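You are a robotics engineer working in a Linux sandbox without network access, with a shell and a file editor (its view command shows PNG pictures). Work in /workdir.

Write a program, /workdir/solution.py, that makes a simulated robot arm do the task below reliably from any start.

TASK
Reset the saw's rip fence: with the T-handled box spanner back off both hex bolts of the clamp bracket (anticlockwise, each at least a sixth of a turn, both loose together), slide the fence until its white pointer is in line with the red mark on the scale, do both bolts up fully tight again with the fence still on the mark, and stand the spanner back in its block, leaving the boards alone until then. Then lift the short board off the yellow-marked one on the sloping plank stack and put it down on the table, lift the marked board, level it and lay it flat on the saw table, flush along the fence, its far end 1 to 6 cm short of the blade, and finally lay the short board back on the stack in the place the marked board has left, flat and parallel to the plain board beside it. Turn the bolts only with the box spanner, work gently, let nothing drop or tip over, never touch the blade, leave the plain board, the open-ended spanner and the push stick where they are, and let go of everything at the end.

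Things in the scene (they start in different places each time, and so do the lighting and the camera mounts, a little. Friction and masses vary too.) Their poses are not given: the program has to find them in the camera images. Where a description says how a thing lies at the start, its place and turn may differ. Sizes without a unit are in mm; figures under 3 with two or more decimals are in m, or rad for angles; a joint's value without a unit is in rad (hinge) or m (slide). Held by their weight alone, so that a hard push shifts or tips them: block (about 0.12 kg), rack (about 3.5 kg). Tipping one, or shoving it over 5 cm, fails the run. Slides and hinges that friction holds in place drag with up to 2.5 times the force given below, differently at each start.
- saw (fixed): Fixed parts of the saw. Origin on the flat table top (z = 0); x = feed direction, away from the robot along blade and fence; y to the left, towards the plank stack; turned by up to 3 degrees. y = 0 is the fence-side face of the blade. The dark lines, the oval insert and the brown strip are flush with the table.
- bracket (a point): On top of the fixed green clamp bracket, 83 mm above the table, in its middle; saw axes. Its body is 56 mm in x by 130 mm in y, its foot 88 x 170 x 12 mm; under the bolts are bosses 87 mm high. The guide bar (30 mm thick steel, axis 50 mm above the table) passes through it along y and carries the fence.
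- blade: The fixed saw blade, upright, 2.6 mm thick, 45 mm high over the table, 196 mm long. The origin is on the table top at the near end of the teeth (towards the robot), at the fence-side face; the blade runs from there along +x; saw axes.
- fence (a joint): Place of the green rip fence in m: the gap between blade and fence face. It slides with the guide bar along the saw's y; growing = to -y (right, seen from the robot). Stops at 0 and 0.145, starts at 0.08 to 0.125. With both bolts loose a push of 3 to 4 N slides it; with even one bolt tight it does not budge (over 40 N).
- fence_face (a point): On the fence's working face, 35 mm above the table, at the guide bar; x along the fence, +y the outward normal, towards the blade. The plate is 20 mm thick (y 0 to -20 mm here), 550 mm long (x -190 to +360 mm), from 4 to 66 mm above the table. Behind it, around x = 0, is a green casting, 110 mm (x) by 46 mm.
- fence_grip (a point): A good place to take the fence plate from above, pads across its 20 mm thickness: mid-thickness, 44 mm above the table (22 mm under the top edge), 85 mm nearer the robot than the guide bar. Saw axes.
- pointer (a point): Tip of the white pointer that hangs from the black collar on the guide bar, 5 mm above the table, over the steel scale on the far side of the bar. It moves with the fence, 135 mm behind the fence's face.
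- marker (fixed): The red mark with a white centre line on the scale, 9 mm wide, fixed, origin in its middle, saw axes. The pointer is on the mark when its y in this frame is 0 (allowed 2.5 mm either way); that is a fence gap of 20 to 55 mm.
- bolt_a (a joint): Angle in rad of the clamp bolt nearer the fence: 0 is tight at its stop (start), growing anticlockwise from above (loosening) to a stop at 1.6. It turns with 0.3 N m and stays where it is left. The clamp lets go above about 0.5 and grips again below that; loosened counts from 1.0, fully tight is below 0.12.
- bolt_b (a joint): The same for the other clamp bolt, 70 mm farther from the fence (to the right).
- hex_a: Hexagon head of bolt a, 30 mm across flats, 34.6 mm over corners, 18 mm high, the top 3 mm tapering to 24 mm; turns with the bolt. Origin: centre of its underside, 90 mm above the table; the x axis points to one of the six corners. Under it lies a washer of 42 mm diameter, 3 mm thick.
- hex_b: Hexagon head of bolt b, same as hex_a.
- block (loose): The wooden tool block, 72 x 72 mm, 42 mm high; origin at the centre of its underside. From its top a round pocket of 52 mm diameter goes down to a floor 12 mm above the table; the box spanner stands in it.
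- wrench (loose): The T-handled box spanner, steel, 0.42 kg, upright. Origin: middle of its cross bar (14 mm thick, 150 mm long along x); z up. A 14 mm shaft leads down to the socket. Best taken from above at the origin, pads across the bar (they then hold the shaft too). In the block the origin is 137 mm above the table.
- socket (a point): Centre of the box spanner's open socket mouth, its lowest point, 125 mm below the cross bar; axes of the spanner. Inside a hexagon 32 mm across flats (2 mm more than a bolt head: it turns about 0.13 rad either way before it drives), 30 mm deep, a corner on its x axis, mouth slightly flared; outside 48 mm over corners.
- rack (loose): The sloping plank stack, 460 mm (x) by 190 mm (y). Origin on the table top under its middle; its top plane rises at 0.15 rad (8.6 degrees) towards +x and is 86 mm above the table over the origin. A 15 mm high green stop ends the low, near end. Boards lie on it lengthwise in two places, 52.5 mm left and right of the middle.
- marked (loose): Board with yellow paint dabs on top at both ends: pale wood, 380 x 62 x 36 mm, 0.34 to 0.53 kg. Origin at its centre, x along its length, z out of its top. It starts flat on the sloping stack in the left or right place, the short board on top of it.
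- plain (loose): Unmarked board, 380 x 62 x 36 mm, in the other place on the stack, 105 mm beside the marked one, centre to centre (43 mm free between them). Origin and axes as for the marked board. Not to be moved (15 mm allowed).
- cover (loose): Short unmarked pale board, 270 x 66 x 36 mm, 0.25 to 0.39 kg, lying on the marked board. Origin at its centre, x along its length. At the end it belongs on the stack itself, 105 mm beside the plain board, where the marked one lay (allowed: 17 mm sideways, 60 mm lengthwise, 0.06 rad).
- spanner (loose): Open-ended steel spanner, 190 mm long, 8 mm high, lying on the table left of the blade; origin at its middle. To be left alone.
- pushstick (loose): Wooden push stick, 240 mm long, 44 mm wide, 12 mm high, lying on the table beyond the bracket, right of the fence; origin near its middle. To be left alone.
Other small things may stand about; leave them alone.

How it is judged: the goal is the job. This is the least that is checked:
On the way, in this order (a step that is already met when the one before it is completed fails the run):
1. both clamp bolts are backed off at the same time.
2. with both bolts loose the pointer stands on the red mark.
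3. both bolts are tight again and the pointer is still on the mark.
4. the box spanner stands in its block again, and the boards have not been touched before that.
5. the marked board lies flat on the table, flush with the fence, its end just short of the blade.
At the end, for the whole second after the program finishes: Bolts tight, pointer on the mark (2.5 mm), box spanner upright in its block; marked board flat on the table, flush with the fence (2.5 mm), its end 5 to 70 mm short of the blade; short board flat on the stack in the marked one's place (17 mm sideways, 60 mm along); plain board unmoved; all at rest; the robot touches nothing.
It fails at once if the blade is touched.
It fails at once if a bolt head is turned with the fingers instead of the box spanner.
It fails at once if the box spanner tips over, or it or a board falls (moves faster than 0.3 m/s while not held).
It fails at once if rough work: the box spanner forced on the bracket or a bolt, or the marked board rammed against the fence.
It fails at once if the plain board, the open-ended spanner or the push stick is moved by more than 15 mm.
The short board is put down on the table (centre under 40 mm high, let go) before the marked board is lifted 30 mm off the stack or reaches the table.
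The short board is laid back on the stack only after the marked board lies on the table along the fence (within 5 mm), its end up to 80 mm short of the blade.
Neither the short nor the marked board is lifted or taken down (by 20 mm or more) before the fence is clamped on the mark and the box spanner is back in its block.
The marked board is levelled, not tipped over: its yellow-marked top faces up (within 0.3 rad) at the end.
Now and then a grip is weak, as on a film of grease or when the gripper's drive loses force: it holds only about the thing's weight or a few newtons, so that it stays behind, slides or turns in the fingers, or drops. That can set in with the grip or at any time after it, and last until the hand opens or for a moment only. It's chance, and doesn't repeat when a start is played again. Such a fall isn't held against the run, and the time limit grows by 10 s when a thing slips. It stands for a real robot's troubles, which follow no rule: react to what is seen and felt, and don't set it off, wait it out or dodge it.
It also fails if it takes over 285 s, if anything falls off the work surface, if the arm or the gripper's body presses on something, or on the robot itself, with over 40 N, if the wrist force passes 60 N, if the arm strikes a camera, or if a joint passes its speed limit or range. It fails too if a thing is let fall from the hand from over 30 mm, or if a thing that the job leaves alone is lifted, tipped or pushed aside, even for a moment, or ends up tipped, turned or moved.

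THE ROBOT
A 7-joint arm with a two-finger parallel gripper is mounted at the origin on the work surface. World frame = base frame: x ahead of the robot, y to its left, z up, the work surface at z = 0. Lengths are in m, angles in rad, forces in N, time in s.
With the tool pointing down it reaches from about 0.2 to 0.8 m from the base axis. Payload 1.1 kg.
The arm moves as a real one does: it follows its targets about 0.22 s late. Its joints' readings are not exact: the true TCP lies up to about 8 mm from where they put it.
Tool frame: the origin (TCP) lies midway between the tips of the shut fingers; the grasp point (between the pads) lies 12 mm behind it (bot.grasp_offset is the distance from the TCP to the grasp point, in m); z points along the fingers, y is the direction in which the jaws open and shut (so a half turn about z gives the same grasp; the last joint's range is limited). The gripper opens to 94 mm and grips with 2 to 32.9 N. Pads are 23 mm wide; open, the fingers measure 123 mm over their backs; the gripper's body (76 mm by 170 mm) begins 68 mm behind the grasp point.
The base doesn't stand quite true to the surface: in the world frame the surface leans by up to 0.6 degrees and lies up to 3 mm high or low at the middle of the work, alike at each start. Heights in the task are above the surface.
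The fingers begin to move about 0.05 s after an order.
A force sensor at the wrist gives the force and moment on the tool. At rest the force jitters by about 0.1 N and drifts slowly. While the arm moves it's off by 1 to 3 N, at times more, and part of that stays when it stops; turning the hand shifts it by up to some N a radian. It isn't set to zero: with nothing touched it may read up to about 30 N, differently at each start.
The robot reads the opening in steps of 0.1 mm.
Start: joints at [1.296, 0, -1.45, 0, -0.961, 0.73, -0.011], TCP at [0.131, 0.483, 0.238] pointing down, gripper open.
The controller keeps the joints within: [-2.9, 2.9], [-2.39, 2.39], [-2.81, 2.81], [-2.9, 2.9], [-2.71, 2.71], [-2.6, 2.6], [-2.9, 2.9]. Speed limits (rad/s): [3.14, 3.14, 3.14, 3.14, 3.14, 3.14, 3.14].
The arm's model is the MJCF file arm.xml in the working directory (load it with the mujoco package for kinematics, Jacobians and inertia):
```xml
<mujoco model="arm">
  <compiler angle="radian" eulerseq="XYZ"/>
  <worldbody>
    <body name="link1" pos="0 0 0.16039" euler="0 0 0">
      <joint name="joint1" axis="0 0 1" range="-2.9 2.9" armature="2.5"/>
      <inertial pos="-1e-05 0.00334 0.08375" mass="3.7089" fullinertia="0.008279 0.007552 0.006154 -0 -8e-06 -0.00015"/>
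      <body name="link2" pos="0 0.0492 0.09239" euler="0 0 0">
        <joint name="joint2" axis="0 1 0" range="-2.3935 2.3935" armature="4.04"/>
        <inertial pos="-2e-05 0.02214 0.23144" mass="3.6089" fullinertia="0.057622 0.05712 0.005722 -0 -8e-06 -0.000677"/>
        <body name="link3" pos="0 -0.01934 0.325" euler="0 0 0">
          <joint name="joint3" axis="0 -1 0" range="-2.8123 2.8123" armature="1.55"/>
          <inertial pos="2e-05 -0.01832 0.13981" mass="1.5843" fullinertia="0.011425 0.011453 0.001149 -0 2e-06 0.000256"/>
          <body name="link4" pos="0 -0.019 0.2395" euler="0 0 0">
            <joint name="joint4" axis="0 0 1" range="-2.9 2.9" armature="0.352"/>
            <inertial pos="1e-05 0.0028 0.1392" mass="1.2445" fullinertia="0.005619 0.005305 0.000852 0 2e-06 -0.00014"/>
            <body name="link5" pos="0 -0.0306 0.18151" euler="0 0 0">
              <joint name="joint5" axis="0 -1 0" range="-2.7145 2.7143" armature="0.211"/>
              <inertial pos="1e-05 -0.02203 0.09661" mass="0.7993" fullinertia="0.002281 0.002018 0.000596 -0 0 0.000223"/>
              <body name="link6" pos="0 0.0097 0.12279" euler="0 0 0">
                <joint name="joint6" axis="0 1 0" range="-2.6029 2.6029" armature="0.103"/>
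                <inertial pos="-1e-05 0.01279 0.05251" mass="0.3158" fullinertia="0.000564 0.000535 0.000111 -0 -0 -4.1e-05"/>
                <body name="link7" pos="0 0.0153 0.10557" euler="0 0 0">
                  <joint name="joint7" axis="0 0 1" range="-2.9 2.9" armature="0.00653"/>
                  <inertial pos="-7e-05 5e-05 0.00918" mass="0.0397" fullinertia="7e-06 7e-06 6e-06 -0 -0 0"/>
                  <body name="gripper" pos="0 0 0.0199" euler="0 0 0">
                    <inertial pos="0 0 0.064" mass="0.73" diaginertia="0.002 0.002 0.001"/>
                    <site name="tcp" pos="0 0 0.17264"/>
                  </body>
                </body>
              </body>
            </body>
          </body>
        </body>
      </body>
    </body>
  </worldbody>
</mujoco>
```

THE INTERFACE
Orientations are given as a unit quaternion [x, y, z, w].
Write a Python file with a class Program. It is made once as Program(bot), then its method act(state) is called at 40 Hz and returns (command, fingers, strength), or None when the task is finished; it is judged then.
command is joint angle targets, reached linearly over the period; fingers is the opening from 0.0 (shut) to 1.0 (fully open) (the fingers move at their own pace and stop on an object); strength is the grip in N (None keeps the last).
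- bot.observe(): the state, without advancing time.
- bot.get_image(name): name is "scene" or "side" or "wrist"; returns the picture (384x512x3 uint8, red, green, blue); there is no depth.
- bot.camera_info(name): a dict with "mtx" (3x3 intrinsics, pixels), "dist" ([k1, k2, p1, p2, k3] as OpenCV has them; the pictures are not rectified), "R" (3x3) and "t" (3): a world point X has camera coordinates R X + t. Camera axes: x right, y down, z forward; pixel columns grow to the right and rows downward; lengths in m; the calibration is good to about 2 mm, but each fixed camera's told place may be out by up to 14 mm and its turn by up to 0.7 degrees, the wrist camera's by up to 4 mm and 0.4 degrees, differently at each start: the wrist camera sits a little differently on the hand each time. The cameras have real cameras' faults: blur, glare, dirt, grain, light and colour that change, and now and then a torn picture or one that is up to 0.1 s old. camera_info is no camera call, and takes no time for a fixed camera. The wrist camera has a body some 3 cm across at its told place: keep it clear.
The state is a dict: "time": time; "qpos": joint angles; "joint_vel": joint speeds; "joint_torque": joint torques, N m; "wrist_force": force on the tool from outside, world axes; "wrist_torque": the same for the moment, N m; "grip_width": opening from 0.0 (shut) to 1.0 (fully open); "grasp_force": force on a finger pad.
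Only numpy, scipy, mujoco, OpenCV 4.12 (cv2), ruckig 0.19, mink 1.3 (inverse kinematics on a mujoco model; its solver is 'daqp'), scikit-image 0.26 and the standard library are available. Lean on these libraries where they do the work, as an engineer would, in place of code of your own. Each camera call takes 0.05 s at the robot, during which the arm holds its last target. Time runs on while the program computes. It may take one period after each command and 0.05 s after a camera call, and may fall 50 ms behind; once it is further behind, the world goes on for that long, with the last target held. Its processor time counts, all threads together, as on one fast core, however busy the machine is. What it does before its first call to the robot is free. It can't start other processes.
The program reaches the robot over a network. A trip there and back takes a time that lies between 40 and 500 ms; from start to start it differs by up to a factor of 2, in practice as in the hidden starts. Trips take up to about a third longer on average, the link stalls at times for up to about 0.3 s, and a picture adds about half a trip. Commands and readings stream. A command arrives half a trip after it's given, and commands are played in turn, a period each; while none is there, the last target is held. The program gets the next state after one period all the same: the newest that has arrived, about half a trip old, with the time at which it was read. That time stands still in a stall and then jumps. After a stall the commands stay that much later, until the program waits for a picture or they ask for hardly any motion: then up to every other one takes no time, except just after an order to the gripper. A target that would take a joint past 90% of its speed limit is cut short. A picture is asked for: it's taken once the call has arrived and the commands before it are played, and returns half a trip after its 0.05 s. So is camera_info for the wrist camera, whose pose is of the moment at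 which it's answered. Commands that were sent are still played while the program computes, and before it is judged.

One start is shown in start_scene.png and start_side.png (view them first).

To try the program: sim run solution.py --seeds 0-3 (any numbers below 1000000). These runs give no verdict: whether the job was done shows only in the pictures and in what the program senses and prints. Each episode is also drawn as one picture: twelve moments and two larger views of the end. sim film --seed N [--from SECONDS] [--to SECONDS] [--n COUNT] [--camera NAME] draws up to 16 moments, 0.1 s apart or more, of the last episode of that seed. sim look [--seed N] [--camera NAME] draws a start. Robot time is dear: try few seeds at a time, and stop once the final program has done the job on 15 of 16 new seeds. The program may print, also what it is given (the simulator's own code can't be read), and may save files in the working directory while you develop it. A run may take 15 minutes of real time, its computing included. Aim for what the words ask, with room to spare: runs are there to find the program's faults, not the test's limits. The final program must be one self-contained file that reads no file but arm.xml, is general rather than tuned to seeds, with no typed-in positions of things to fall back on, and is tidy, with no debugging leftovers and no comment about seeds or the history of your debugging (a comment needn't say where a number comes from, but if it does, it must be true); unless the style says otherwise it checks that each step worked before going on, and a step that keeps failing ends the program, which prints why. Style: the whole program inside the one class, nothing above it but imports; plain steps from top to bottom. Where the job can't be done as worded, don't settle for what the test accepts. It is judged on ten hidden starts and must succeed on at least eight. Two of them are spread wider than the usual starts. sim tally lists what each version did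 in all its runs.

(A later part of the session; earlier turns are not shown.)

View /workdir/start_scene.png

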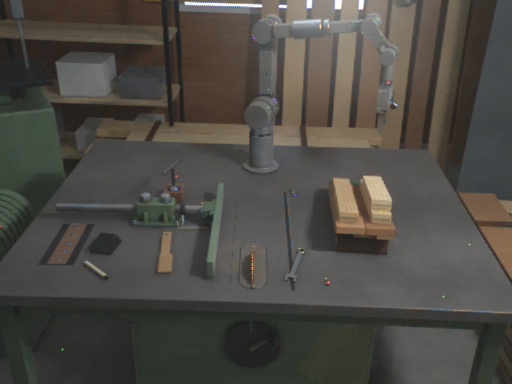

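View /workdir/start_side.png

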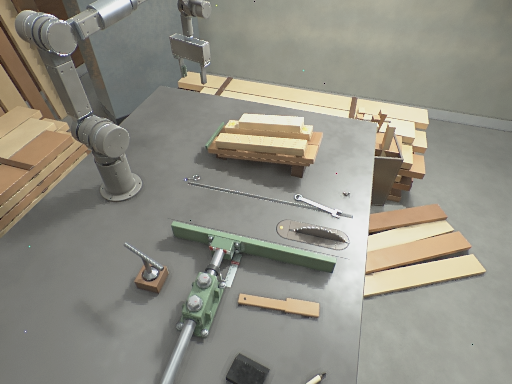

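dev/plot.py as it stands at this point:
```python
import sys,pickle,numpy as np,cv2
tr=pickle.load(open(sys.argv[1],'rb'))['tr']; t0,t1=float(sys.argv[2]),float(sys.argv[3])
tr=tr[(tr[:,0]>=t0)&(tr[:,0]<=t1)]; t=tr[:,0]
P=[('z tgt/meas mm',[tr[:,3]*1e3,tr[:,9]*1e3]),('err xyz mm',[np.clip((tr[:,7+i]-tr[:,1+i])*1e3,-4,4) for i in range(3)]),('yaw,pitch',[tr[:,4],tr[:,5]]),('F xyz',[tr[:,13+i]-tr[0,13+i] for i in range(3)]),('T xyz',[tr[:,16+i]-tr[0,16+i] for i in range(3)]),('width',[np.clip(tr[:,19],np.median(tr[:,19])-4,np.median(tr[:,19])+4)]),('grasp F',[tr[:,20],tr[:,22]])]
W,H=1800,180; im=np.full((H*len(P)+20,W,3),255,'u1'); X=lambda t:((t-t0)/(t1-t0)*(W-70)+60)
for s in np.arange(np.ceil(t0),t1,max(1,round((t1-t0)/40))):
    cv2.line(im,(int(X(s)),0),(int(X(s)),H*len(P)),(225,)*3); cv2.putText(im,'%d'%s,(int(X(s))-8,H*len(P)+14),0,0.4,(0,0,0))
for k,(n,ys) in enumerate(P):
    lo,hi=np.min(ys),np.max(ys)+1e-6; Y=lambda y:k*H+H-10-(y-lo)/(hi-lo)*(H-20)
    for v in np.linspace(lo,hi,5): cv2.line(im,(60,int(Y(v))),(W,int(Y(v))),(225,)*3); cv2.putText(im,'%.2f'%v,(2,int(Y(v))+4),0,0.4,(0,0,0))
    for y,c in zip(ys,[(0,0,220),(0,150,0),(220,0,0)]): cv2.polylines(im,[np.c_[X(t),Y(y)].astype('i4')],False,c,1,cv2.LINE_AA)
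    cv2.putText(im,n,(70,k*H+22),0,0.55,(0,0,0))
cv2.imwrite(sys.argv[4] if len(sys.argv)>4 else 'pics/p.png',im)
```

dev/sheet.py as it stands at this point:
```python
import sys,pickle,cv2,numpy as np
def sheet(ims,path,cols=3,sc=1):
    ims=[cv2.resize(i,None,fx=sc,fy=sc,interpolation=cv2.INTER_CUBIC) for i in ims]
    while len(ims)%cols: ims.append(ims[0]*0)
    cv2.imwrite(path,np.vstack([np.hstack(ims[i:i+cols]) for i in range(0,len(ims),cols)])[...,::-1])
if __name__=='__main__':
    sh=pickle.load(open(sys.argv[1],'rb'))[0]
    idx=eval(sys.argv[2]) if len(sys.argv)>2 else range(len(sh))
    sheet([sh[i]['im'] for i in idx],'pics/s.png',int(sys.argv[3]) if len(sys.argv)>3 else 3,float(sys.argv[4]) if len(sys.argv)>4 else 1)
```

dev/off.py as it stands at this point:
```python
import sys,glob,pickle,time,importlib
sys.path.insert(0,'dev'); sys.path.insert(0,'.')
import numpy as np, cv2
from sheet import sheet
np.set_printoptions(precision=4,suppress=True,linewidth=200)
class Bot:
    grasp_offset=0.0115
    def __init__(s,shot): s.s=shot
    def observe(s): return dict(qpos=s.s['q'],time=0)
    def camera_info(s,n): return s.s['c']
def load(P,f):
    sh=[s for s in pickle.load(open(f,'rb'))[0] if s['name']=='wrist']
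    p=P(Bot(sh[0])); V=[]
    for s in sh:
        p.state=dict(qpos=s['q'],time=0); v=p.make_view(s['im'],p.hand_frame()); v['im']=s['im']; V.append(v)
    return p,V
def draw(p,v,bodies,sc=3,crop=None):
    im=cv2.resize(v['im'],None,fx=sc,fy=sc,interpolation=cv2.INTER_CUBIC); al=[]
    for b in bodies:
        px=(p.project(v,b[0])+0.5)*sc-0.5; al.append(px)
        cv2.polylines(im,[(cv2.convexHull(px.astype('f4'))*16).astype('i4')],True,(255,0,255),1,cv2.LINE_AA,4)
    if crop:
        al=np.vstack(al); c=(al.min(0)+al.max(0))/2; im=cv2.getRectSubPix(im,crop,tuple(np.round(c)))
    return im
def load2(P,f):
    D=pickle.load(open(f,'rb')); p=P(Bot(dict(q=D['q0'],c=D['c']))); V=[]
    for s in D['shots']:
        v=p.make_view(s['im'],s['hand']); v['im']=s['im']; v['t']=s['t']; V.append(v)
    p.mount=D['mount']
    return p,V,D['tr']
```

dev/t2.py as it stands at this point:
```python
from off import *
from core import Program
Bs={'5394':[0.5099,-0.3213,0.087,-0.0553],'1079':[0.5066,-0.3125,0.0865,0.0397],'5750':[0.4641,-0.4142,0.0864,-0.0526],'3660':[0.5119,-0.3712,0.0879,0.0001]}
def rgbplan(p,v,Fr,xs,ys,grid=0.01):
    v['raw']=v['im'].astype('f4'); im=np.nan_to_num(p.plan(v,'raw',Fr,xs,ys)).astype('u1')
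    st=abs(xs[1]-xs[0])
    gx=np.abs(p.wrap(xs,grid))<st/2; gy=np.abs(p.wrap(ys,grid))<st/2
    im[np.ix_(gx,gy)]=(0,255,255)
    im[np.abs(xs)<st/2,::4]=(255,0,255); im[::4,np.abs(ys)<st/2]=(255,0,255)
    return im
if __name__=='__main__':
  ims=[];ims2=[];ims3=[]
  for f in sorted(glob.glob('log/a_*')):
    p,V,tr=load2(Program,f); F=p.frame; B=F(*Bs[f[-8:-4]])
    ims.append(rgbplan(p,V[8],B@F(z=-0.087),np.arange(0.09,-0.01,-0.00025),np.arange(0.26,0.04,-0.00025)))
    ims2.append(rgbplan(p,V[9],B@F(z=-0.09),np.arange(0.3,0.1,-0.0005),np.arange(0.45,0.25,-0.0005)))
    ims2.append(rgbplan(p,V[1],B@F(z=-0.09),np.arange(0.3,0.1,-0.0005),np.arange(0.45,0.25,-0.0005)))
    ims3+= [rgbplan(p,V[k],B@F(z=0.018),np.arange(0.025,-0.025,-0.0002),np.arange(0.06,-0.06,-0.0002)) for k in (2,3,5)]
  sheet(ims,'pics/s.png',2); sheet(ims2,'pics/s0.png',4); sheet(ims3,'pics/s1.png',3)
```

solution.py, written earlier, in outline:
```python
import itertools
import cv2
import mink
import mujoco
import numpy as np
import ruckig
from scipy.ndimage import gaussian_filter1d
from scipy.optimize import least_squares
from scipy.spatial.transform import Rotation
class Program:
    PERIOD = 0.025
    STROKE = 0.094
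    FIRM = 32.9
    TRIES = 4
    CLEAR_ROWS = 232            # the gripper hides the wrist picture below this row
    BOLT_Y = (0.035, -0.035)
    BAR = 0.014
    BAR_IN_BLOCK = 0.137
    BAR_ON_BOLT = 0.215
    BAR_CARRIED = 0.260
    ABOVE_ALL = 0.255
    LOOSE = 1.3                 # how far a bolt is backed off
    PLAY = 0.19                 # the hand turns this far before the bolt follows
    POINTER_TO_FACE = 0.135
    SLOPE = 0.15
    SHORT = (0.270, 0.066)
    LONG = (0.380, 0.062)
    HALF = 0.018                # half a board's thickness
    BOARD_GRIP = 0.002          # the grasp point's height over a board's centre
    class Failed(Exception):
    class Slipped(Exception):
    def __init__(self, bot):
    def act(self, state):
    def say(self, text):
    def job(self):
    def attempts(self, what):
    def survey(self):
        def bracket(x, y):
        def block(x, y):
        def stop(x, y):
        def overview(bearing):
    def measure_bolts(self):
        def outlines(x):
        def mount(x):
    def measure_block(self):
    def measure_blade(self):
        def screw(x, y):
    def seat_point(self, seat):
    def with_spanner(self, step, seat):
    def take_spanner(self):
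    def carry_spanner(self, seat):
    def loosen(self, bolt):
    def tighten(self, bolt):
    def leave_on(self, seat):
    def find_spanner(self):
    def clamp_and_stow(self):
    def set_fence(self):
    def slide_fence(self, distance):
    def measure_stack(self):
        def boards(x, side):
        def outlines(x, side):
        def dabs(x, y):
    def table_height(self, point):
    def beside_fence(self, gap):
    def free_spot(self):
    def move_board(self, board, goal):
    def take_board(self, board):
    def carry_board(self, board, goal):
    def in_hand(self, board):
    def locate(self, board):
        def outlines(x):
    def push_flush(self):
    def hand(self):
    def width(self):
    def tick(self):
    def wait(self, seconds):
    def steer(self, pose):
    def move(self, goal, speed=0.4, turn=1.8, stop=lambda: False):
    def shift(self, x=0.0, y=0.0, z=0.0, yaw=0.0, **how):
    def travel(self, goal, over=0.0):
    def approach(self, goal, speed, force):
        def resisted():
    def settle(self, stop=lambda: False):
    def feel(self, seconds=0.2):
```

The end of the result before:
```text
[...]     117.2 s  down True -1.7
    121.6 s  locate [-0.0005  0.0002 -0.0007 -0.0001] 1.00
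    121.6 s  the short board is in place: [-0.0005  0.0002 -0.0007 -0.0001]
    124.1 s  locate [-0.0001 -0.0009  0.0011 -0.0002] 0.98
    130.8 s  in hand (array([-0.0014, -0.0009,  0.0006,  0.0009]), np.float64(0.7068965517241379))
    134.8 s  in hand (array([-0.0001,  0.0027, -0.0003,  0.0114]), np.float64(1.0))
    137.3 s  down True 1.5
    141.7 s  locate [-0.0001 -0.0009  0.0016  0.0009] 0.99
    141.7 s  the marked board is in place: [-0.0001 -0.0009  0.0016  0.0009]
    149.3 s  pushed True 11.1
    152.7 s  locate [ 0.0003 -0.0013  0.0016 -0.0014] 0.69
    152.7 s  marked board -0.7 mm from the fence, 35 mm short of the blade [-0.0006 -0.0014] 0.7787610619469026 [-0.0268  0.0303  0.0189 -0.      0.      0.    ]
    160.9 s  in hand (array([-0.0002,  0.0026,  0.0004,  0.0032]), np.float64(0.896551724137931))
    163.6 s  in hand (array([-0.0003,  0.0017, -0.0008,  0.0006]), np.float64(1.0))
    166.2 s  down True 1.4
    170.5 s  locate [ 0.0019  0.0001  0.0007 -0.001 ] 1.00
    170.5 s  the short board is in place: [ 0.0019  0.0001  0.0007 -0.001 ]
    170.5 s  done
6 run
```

```bash
cd /workdir; cat > dev/tab.py <<'E'
import sys,pickle,numpy as np
tr=pickle.load(open(sys.argv[1],'rb'))['tr']; t0,t1=float(sys.argv[2]),float(sys.argv[3]); k=int(sys.argv[4]) if len(sys.argv)>4 else 3
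tr=tr[(tr[:,0]>=t0)&(tr[:,0]<=t1)]
for r in tr[::k]: print('%6.2f tz %6.1f z %6.1f yaw %5.2f F %5.1f %5.1f %5.1f T %5.2f %5.2f %5.2f w %5.1f g %4.1f'%(r[0],r[3]*1e3,r[9]*1e3,r[4],*(r[13:19]-tr[0,13:19]),r[19],r[20]))
E
python dev/tab.py log/d_5750.pkl 158 159.8; echo; python dev/tab.py log/d_8466.pkl 105.6 108.3; echo;  python dev/tab.py log/d_8466.pkl 163.6 165.4; python dev/plot.py log/d_8466.pkl 28 90
python - <<'E'
import sys,glob
sys.path.insert(0,'dev')
from sheet import *
ims=[]
for f,ts in (('8466',(107.6,118.3,158.9,101)),('9821',(130.8,152.7,104.2,102)),('5750',(151.6,153,109.4,94.3))):
    S=pickle.load(open('log/d_%s.pkl'%f,'rb'))['shots']
    ims+=[min(S,key=lambda s:abs(s['t']-t))['im'] for t in ts]
sheet(ims,'pics/s.png',4,1)
E
```

View /workdir/pics/s.png

View /workdir/pics/p.png

```text
158.01 tz   13.3 z   16.3 yaw -0.04 F   0.0   0.0   0.0 T  0.00  0.00  0.00 w  88.0 g  0.0
158.08 tz   13.3 z   14.7 yaw -0.04 F   0.0   0.0  -0.3 T  0.01 -0.00 -0.00 w  88.0 g  0.0
158.16 tz   13.3 z   14.1 yaw -0.04 F   0.1  -0.1  -0.1 T  0.01 -0.01  0.00 w  88.0 g  0.0
158.23 tz   13.3 z   13.8 yaw -0.04 F  -0.1  -0.0   0.1 T  0.00 -0.00 -0.00 w  88.0 g  0.0
158.31 tz   13.3 z   13.7 yaw -0.04 F   0.2   0.0   0.0 T  0.02 -0.01 -0.00 w  88.0 g  0.0
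158.38 tz   13.3 z   13.6 yaw -0.04 F  -0.1  -0.0  -0.1 T -0.00 -0.01  0.00 w  88.0 g  0.0
158.46 tz   13.3 z   13.5 yaw -0.04 F  -0.1  -0.1   0.0 T  0.02 -0.01 -0.00 w  88.0 g  0.0
158.53 tz   13.3 z   13.5 yaw -0.04 F  -0.1  -0.3  -0.0 T  0.01 -0.02  0.01 w  87.3 g  0.0
158.61 tz   13.3 z   13.4 yaw -0.04 F  -0.1  -0.1   0.1 T  0.01 -0.01 -0.01 w  76.9 g  0.0
158.68 tz   13.3 z   13.4 yaw -0.04 F   1.5   0.1   0.7 T -0.15 -0.11 -0.01 w  65.8 g 32.9
158.76 tz   13.3 z   13.4 yaw -0.04 F  -0.1  -0.0   0.3 T -0.07  0.01  0.02 w  65.8 g 32.9
158.83 tz   13.4 z   13.4 yaw -0.04 F  -0.2   0.1   0.4 T -0.07  0.01  0.03 w  65.8 g 32.9
158.90 tz   15.3 z   13.4 yaw -0.04 F  -0.1  -0.4   0.6 T -0.17 -0.00  0.04 w  65.8 g 27.7
158.98 tz   20.9 z   13.4 yaw -0.04 F  -0.2  -0.4   0.7 T -0.16 -0.01  0.04 w  65.8 g 26.8
159.06 tz   29.3 z   13.4 yaw -0.04 F  -0.1  -0.3   0.6 T -0.15 -0.01  0.04 w  65.8 g 26.8
159.12 tz   38.3 z   13.4 yaw -0.04 F  -0.1  -0.3   0.5 T -0.16 -0.01  0.03 w  65.8 g 26.8
159.21 tz   47.3 z   13.4 yaw -0.04 F   0.6   0.7  -1.3 T  0.09 -0.12  0.00 w  65.8 g 26.8
159.28 tz   56.3 z   15.4 yaw -0.04 F   0.6  -0.4  -2.7 T  0.04 -0.01 -0.02 w  65.8 g 26.8
159.36 tz   65.3 z   22.3 yaw -0.04 F   0.2  -0.8  -2.7 T -0.06  0.00 -0.00 w  65.8 g 26.8
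159.43 tz   74.3 z   33.2 yaw -0.04 F   0.0  -0.9  -1.4 T -0.02 -0.00  0.00 w  65.8 g 26.8
159.51 tz   80.3 z   44.9 yaw -0.04 F  -1.5  -1.5   0.7 T  0.01 -0.01  0.02 w  54.7 g  0.0
159.57 tz   80.3 z   55.1 yaw -0.04 F  -0.3  -0.4   0.0 T  0.02 -0.02  0.00 w  27.5 g  0.0
159.66 tz   80.3 z   66.2 yaw -0.04 F   0.1  -0.1   0.6 T  0.00 -0.01 -0.00 w  15.6 g  0.0
159.72 tz   80.3 z   72.7 yaw -0.04 F   0.2  -0.4   0.1 T  0.00 -0.01  0.02 w  26.4 g  0.0

105.60 tz  134.7 z  141.4 yaw -0.00 F   0.0   0.0   0.0 T  0.00  0.00  0.00 w  88.0 g  0.0
105.67 tz  134.7 z  138.4 yaw -0.00 F   0.2  -0.6  -0.3 T -0.00  0.01 -0.01 w  88.0 g  0.0
105.75 tz  134.7 z  136.5 yaw -0.00 F   0.3  -0.1   0.1 T -0.01  0.01 -0.00 w  88.0 g  0.0
105.82 tz  134.7 z  135.7 yaw -0.00 F  -0.1  -0.1   0.2 T  0.00  0.02 -0.01 w  88.0 g  0.0
105.90 tz  134.7 z  135.3 yaw -0.00 F   0.2   0.0   0.1 T -0.00  0.02 -0.01 w  88.0 g  0.0
105.97 tz  134.7 z  135.2 yaw -0.00 F   0.0  -0.0   0.3 T  0.00  0.02 -0.01 w  88.0 g  0.0
106.05 tz  134.7 z  135.1 yaw -0.00 F   0.1  -0.2   0.2 T -0.01  0.01 -0.01 w  85.7 g  0.0
106.12 tz  134.7 z  135.0 yaw -0.00 F   0.0  -0.2   0.4 T -0.00  0.02 -0.02 w  75.4 g  0.0
106.20 tz  134.7 z  134.9 yaw -0.00 F  -1.1   0.7   1.0 T  0.04  0.22 -0.01 w  65.8 g 32.9
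106.28 tz  134.7 z  134.9 yaw -0.00 F  -0.2  -0.3   1.0 T -0.12  0.10 -0.04 w  65.8 g 32.9
106.35 tz  135.2 z  134.9 yaw -0.00 F  -0.2  -0.3   1.2 T -0.11  0.11 -0.05 w  65.8 g 32.9
106.42 tz  138.1 z  134.9 yaw -0.00 F  -0.2  -0.4   1.0 T -0.17  0.06  0.02 w  66.0 g 10.3
106.50 tz  144.7 z  134.9 yaw -0.00 F  -0.3  -0.5   1.0 T -0.17  0.06  0.03 w  66.0 g  9.5
106.58 tz  152.9 z  134.9 yaw -0.00 F  -0.1  -0.5   1.0 T -0.16  0.06  0.03 w  66.0 g  9.5
106.65 tz  160.1 z  134.9 yaw -0.00 F   0.9   0.8   0.5 T  0.02 -0.08  0.03 w  66.0 g  9.5
106.72 tz  163.9 z  136.2 yaw -0.00 F   0.3   0.4  -0.9 T  0.06  0.05  0.01 w  66.0 g  9.5
106.80 tz  164.7 z  140.9 yaw -0.00 F   0.2  -0.3  -0.7 T  0.04  0.04 -0.01 w  66.0 g  9.5
106.88 tz  164.7 z  147.2 yaw -0.00 F   0.2  -1.1  -1.1 T -0.01  0.04 -0.03 w  66.0 g  9.5
106.95 tz  164.7 z  153.7 yaw -0.00 F   0.8  -0.6  -1.1 T -0.05  0.04 -0.01 w  66.0 g  9.5
107.02 tz  164.7 z  158.2 yaw -0.00 F   0.9  -0.4  -0.5 T -0.06  0.03 -0.02 w  66.0 g  9.5
107.10 tz  164.7 z  161.3 yaw -0.00 F   0.4  -0.7  -0.4 T -0.03  0.03 -0.02 w  65.8 g  9.5
107.17 tz  164.7 z  162.7 yaw -0.00 F   0.1  -0.2  -0.6 T  0.01  0.02 -0.01 w  65.8 g  9.5
107.25 tz  164.7 z  163.5 yaw -0.00 F   0.6  -0.2  -0.8 T  0.04  0.04 -0.01 w  65.7 g  9.5
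107.33 tz  164.7 z  163.9 yaw -0.00 F   0.3   0.0  -0.8 T  0.06  0.03 -0.01 w  65.6 g  9.5
107.40 tz  164.7 z  164.2 yaw -0.00 F   0.1   0.1  -0.9 T  0.05  0.03  0.00 w  65.5 g  9.5
107.47 tz  164.7 z  164.4 yaw -0.00 F   0.3   0.1  -0.8 T  0.06  0.03 -0.01 w  65.4 g  9.5
107.67 tz  164.7 z  164.7 yaw -0.00 F   0.3   0.2  -0.8 T  0.05  0.02  0.01 w  65.1 g  9.5
107.74 tz  164.7 z  164.7 yaw -0.00 F   0.1   0.0  -0.8 T  0.05  0.02 -0.01 w  65.1 g  9.5
107.82 tz  164.7 z  164.8 yaw -0.00 F  -0.4  -1.5   3.7 T -0.16  0.02 -0.04 w  64.9 g 11.7
107.89 tz  164.7 z  166.7 yaw -0.00 F   3.7   2.3   2.8 T  0.21 -0.28  0.03 w  48.9 g  0.6
107.97 tz  164.7 z  167.5 yaw -0.00 F   0.9  -0.5  -0.3 T -0.02 -0.02 -0.02 w  21.7 g  0.0
108.04 tz  164.7 z  168.7 yaw -0.00 F   0.2   0.4   0.1 T  0.02 -0.01  0.00 w  31.3 g  0.0
108.12 tz  164.7 z  168.7 yaw -0.00 F  -0.1   0.0   0.7 T  0.01  0.02 -0.01 w  45.5 g  0.0
108.19 tz  164.7 z  167.6 yaw -0.00 F  -0.5  -0.1   0.1 T  0.00  0.04 -0.01 w  60.5 g  0.0
108.27 tz  164.7 z  166.4 yaw -0.00 F   0.1  -0.0   0.1 T -0.01  0.03 -0.01 w  75.8 g  0.0

163.60 tz   12.3 z   17.3 yaw -0.00 F   0.0   0.0   0.0 T  0.00  0.00  0.00 w  88.0 g  0.0
163.68 tz   12.3 z   14.8 yaw -0.00 F  -0.4  -0.2  -0.4 T  0.01  0.01 -0.02 w  88.0 g  0.0
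163.75 tz   12.3 z   13.5 yaw -0.00 F  -0.1  -0.3   0.1 T -0.00  0.00 -0.00 w  88.0 g  0.0
163.82 tz   12.3 z   13.0 yaw -0.00 F  -0.2   0.2  -0.0 T  0.02 -0.01  0.00 w  88.0 g  0.0
163.90 tz   12.3 z   12.8 yaw -0.00 F  -0.1   0.0   0.0 T  0.02 -0.00 -0.00 w  88.0 g  0.0
163.97 tz   12.3 z   12.7 yaw -0.00 F   0.1   0.2   0.1 T  0.01 -0.01 -0.00 w  88.0 g  0.0
164.05 tz   12.3 z   12.6 yaw -0.00 F  -0.1   0.0   0.0 T  0.01 -0.00 -0.00 w  88.0 g  0.0
164.12 tz   12.3 z   12.6 yaw -0.00 F  -0.1  -0.0   0.0 T  0.01 -0.01  0.00 w  88.0 g  0.0
164.19 tz   12.3 z   12.5 yaw -0.00 F  -0.2   0.0  -0.0 T  0.01 -0.00  0.00 w  86.5 g  0.0
164.28 tz   12.3 z   12.4 yaw -0.00 F  -0.1   0.2   0.1 T  0.02 -0.01  0.00 w  73.8 g  0.0
164.35 tz   12.3 z   12.4 yaw -0.00 F  -0.2   0.1   0.4 T -0.06  0.00  0.01 w  65.8 g 32.9
164.42 tz   12.3 z   12.4 yaw -0.00 F  -0.4   0.1   0.5 T -0.08  0.04  0.02 w  65.8 g 32.9
164.50 tz   12.8 z   12.4 yaw -0.00 F  -0.4   0.1   0.3 T -0.07  0.03  0.03 w  65.8 g 32.9
164.57 tz   15.7 z   12.4 yaw -0.00 F  -0.3   0.1   0.5 T -0.07  0.04  0.02 w  65.8 g 32.9
164.65 tz   22.6 z   12.4 yaw -0.00 F  -0.3  -0.2   0.8 T -0.17  0.01  0.01 w  65.8 g 27.3
164.72 tz   31.4 z   12.4 yaw -0.00 F  -0.4  -0.4   0.6 T -0.17  0.01 -0.00 w  65.8 g 27.0
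164.80 tz   40.4 z   12.4 yaw -0.00 F   0.4   0.9   0.1 T  0.08 -0.12 -0.00 w  65.8 g 27.0
164.88 tz   49.4 z   12.8 yaw -0.00 F   0.1   0.3  -3.4 T  0.05 -0.04 -0.01 w  65.8 g 27.0
164.95 tz   58.4 z   17.0 yaw -0.00 F  -0.9  -0.0  -3.4 T -0.02  0.03 -0.01 w  65.8 g 27.0
165.03 tz   67.4 z   26.5 yaw -0.00 F  -1.2   0.3  -3.1 T -0.01  0.04 -0.00 w  65.8 g 27.0
165.10 tz   76.4 z   38.4 yaw -0.00 F   0.3   0.1  -2.3 T  0.00  0.00 -0.01 w  65.6 g 27.0
165.18 tz   76.4 z   50.3 yaw -0.00 F  -0.6   0.1  -0.1 T  0.03 -0.00 -0.00 w  41.1 g  0.0
165.25 tz   76.4 z   61.0 yaw -0.00 F  -0.7  -0.2   0.7 T  0.02 -0.02 -0.01 w  26.5 g  0.0
165.32 tz   76.4 z   68.9 yaw -0.00 F  -0.5  -0.3   0.3 T  0.01  0.02 -0.02 w  38.2 g  0.0
165.39 tz   76.4 z   72.7 yaw -0.00 F  -1.0  -0.0   0.5 T  0.02  0.01 -0.01 w  51.2 g  0.0
```

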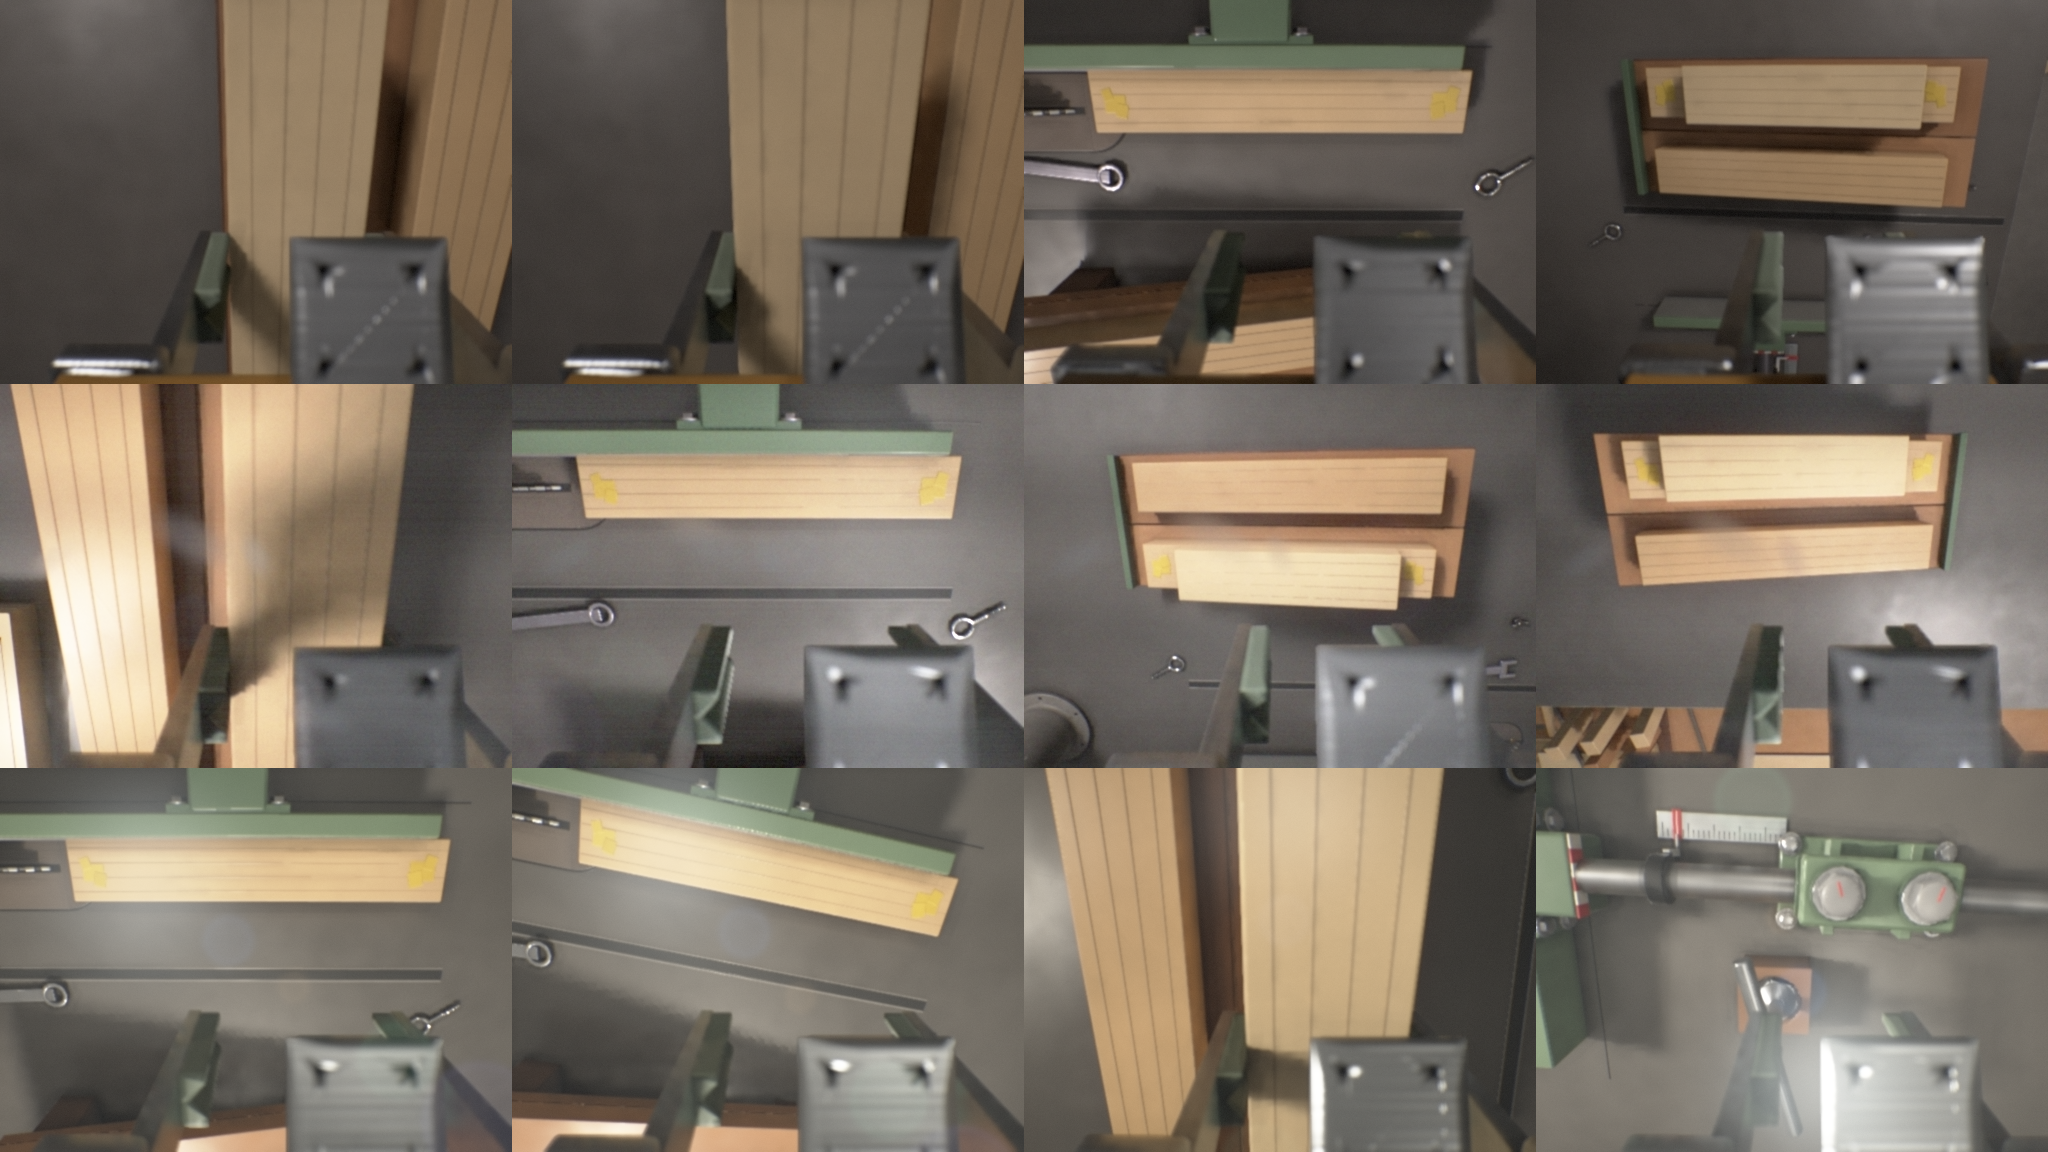

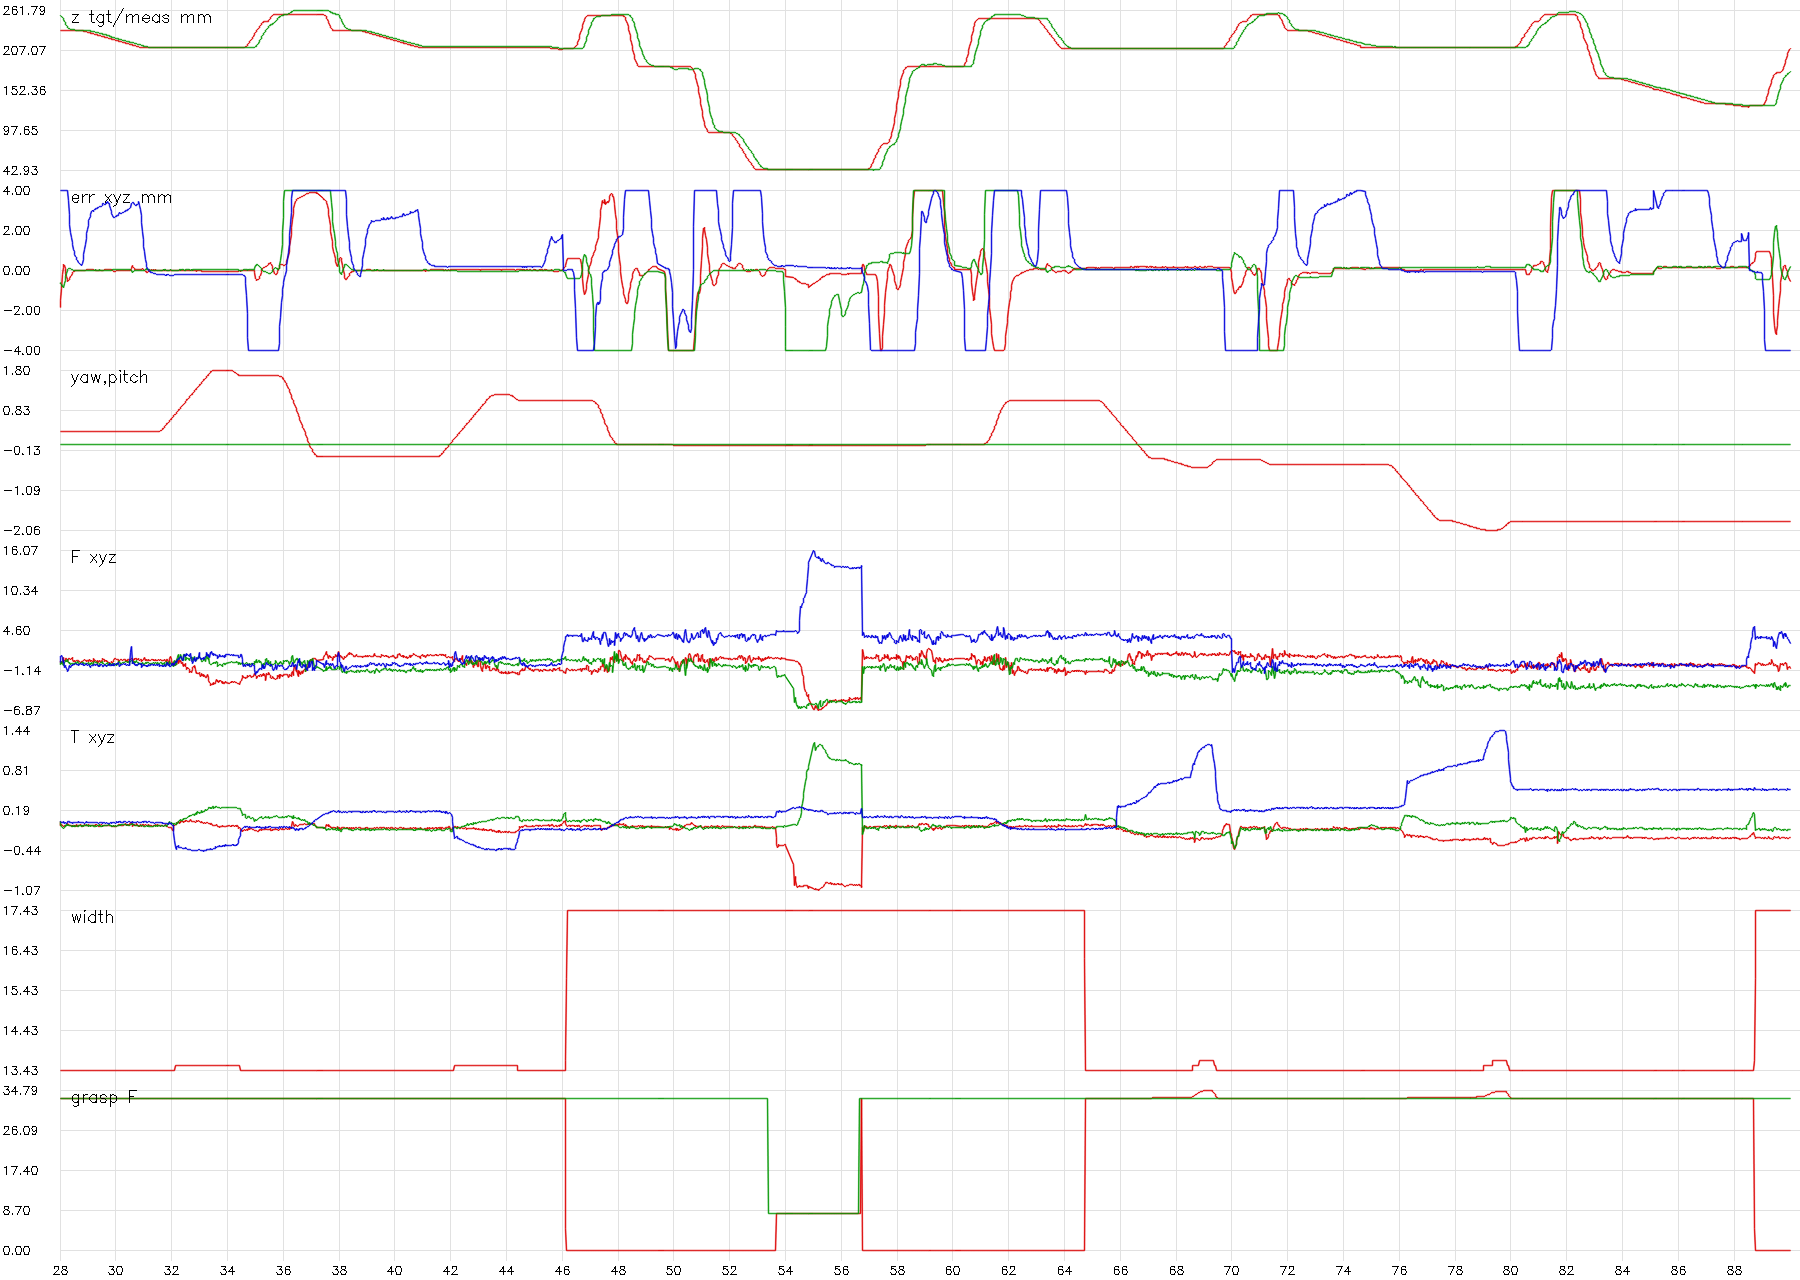

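```bash
cd /workdir; cat > dev/t5.py <<'E'
from off import *
from solution import Program
from t2 import rgbplan
S={'c_5394':([0.5099,-0.3213,-0.003,-0.0554],0.1928),'d_1079':([0.5066,-0.3125,-0.0033,0.0399],0.1755),'d_5750':([0.4641,-0.4141,-0.0035,-0.0518],0.186),'d_3660':([0.5119,-0.3711,-0.0023,0.0004],0.1758),'d_6223':([0.5345,-0.3665,-0.0065,-0.0461],0.1738),'d_8466':([0.5193,-0.3007,-0.0044,-0.0331],0.1735),'d_9821':([0.5185,-0.3832,-0.0018,-0.0185],0.1828)}
ims=[];im2=[]
for k,(x,m) in S.items():
    p,V,tr=load2(Program,'log/%s.pkl'%k); F=p.frame; saw=F(*x)
    v=[v for v in V if v['hand'][1,3]<0.25 and abs(p.pose(v['hand'])[3]+1.57)<0.3 and v['t']>120][0]
    xs=np.arange(0.24,-0.29,-0.001); ys=np.arange(0.52,0.28,-0.001)
    im=rgbplan(p,v,saw@F(z=0.004),xs,ys,10)
    c=(np.clip(np.nan_to_num(p.plan(v,'clutter',saw@F(z=0.004),xs,ys))*800,0,255)).astype('u1'); c=np.dstack([c]*3).copy()
    for g in (0,0.021):
        cv2.rectangle(c,(int((0.52-m-0.135-g)*1e3),int((0.24-0.163)*1e3)),(int((0.52-m-0.135-g-0.062)*1e3),int((0.24-0.163+0.38)*1e3)),(255,0,0))
    ims.append(im); im2.append(c)
sheet(ims+im2,'pics/s.png',7,1.1)
E
python dev/t5.py
```

View /workdir/pics/s.png

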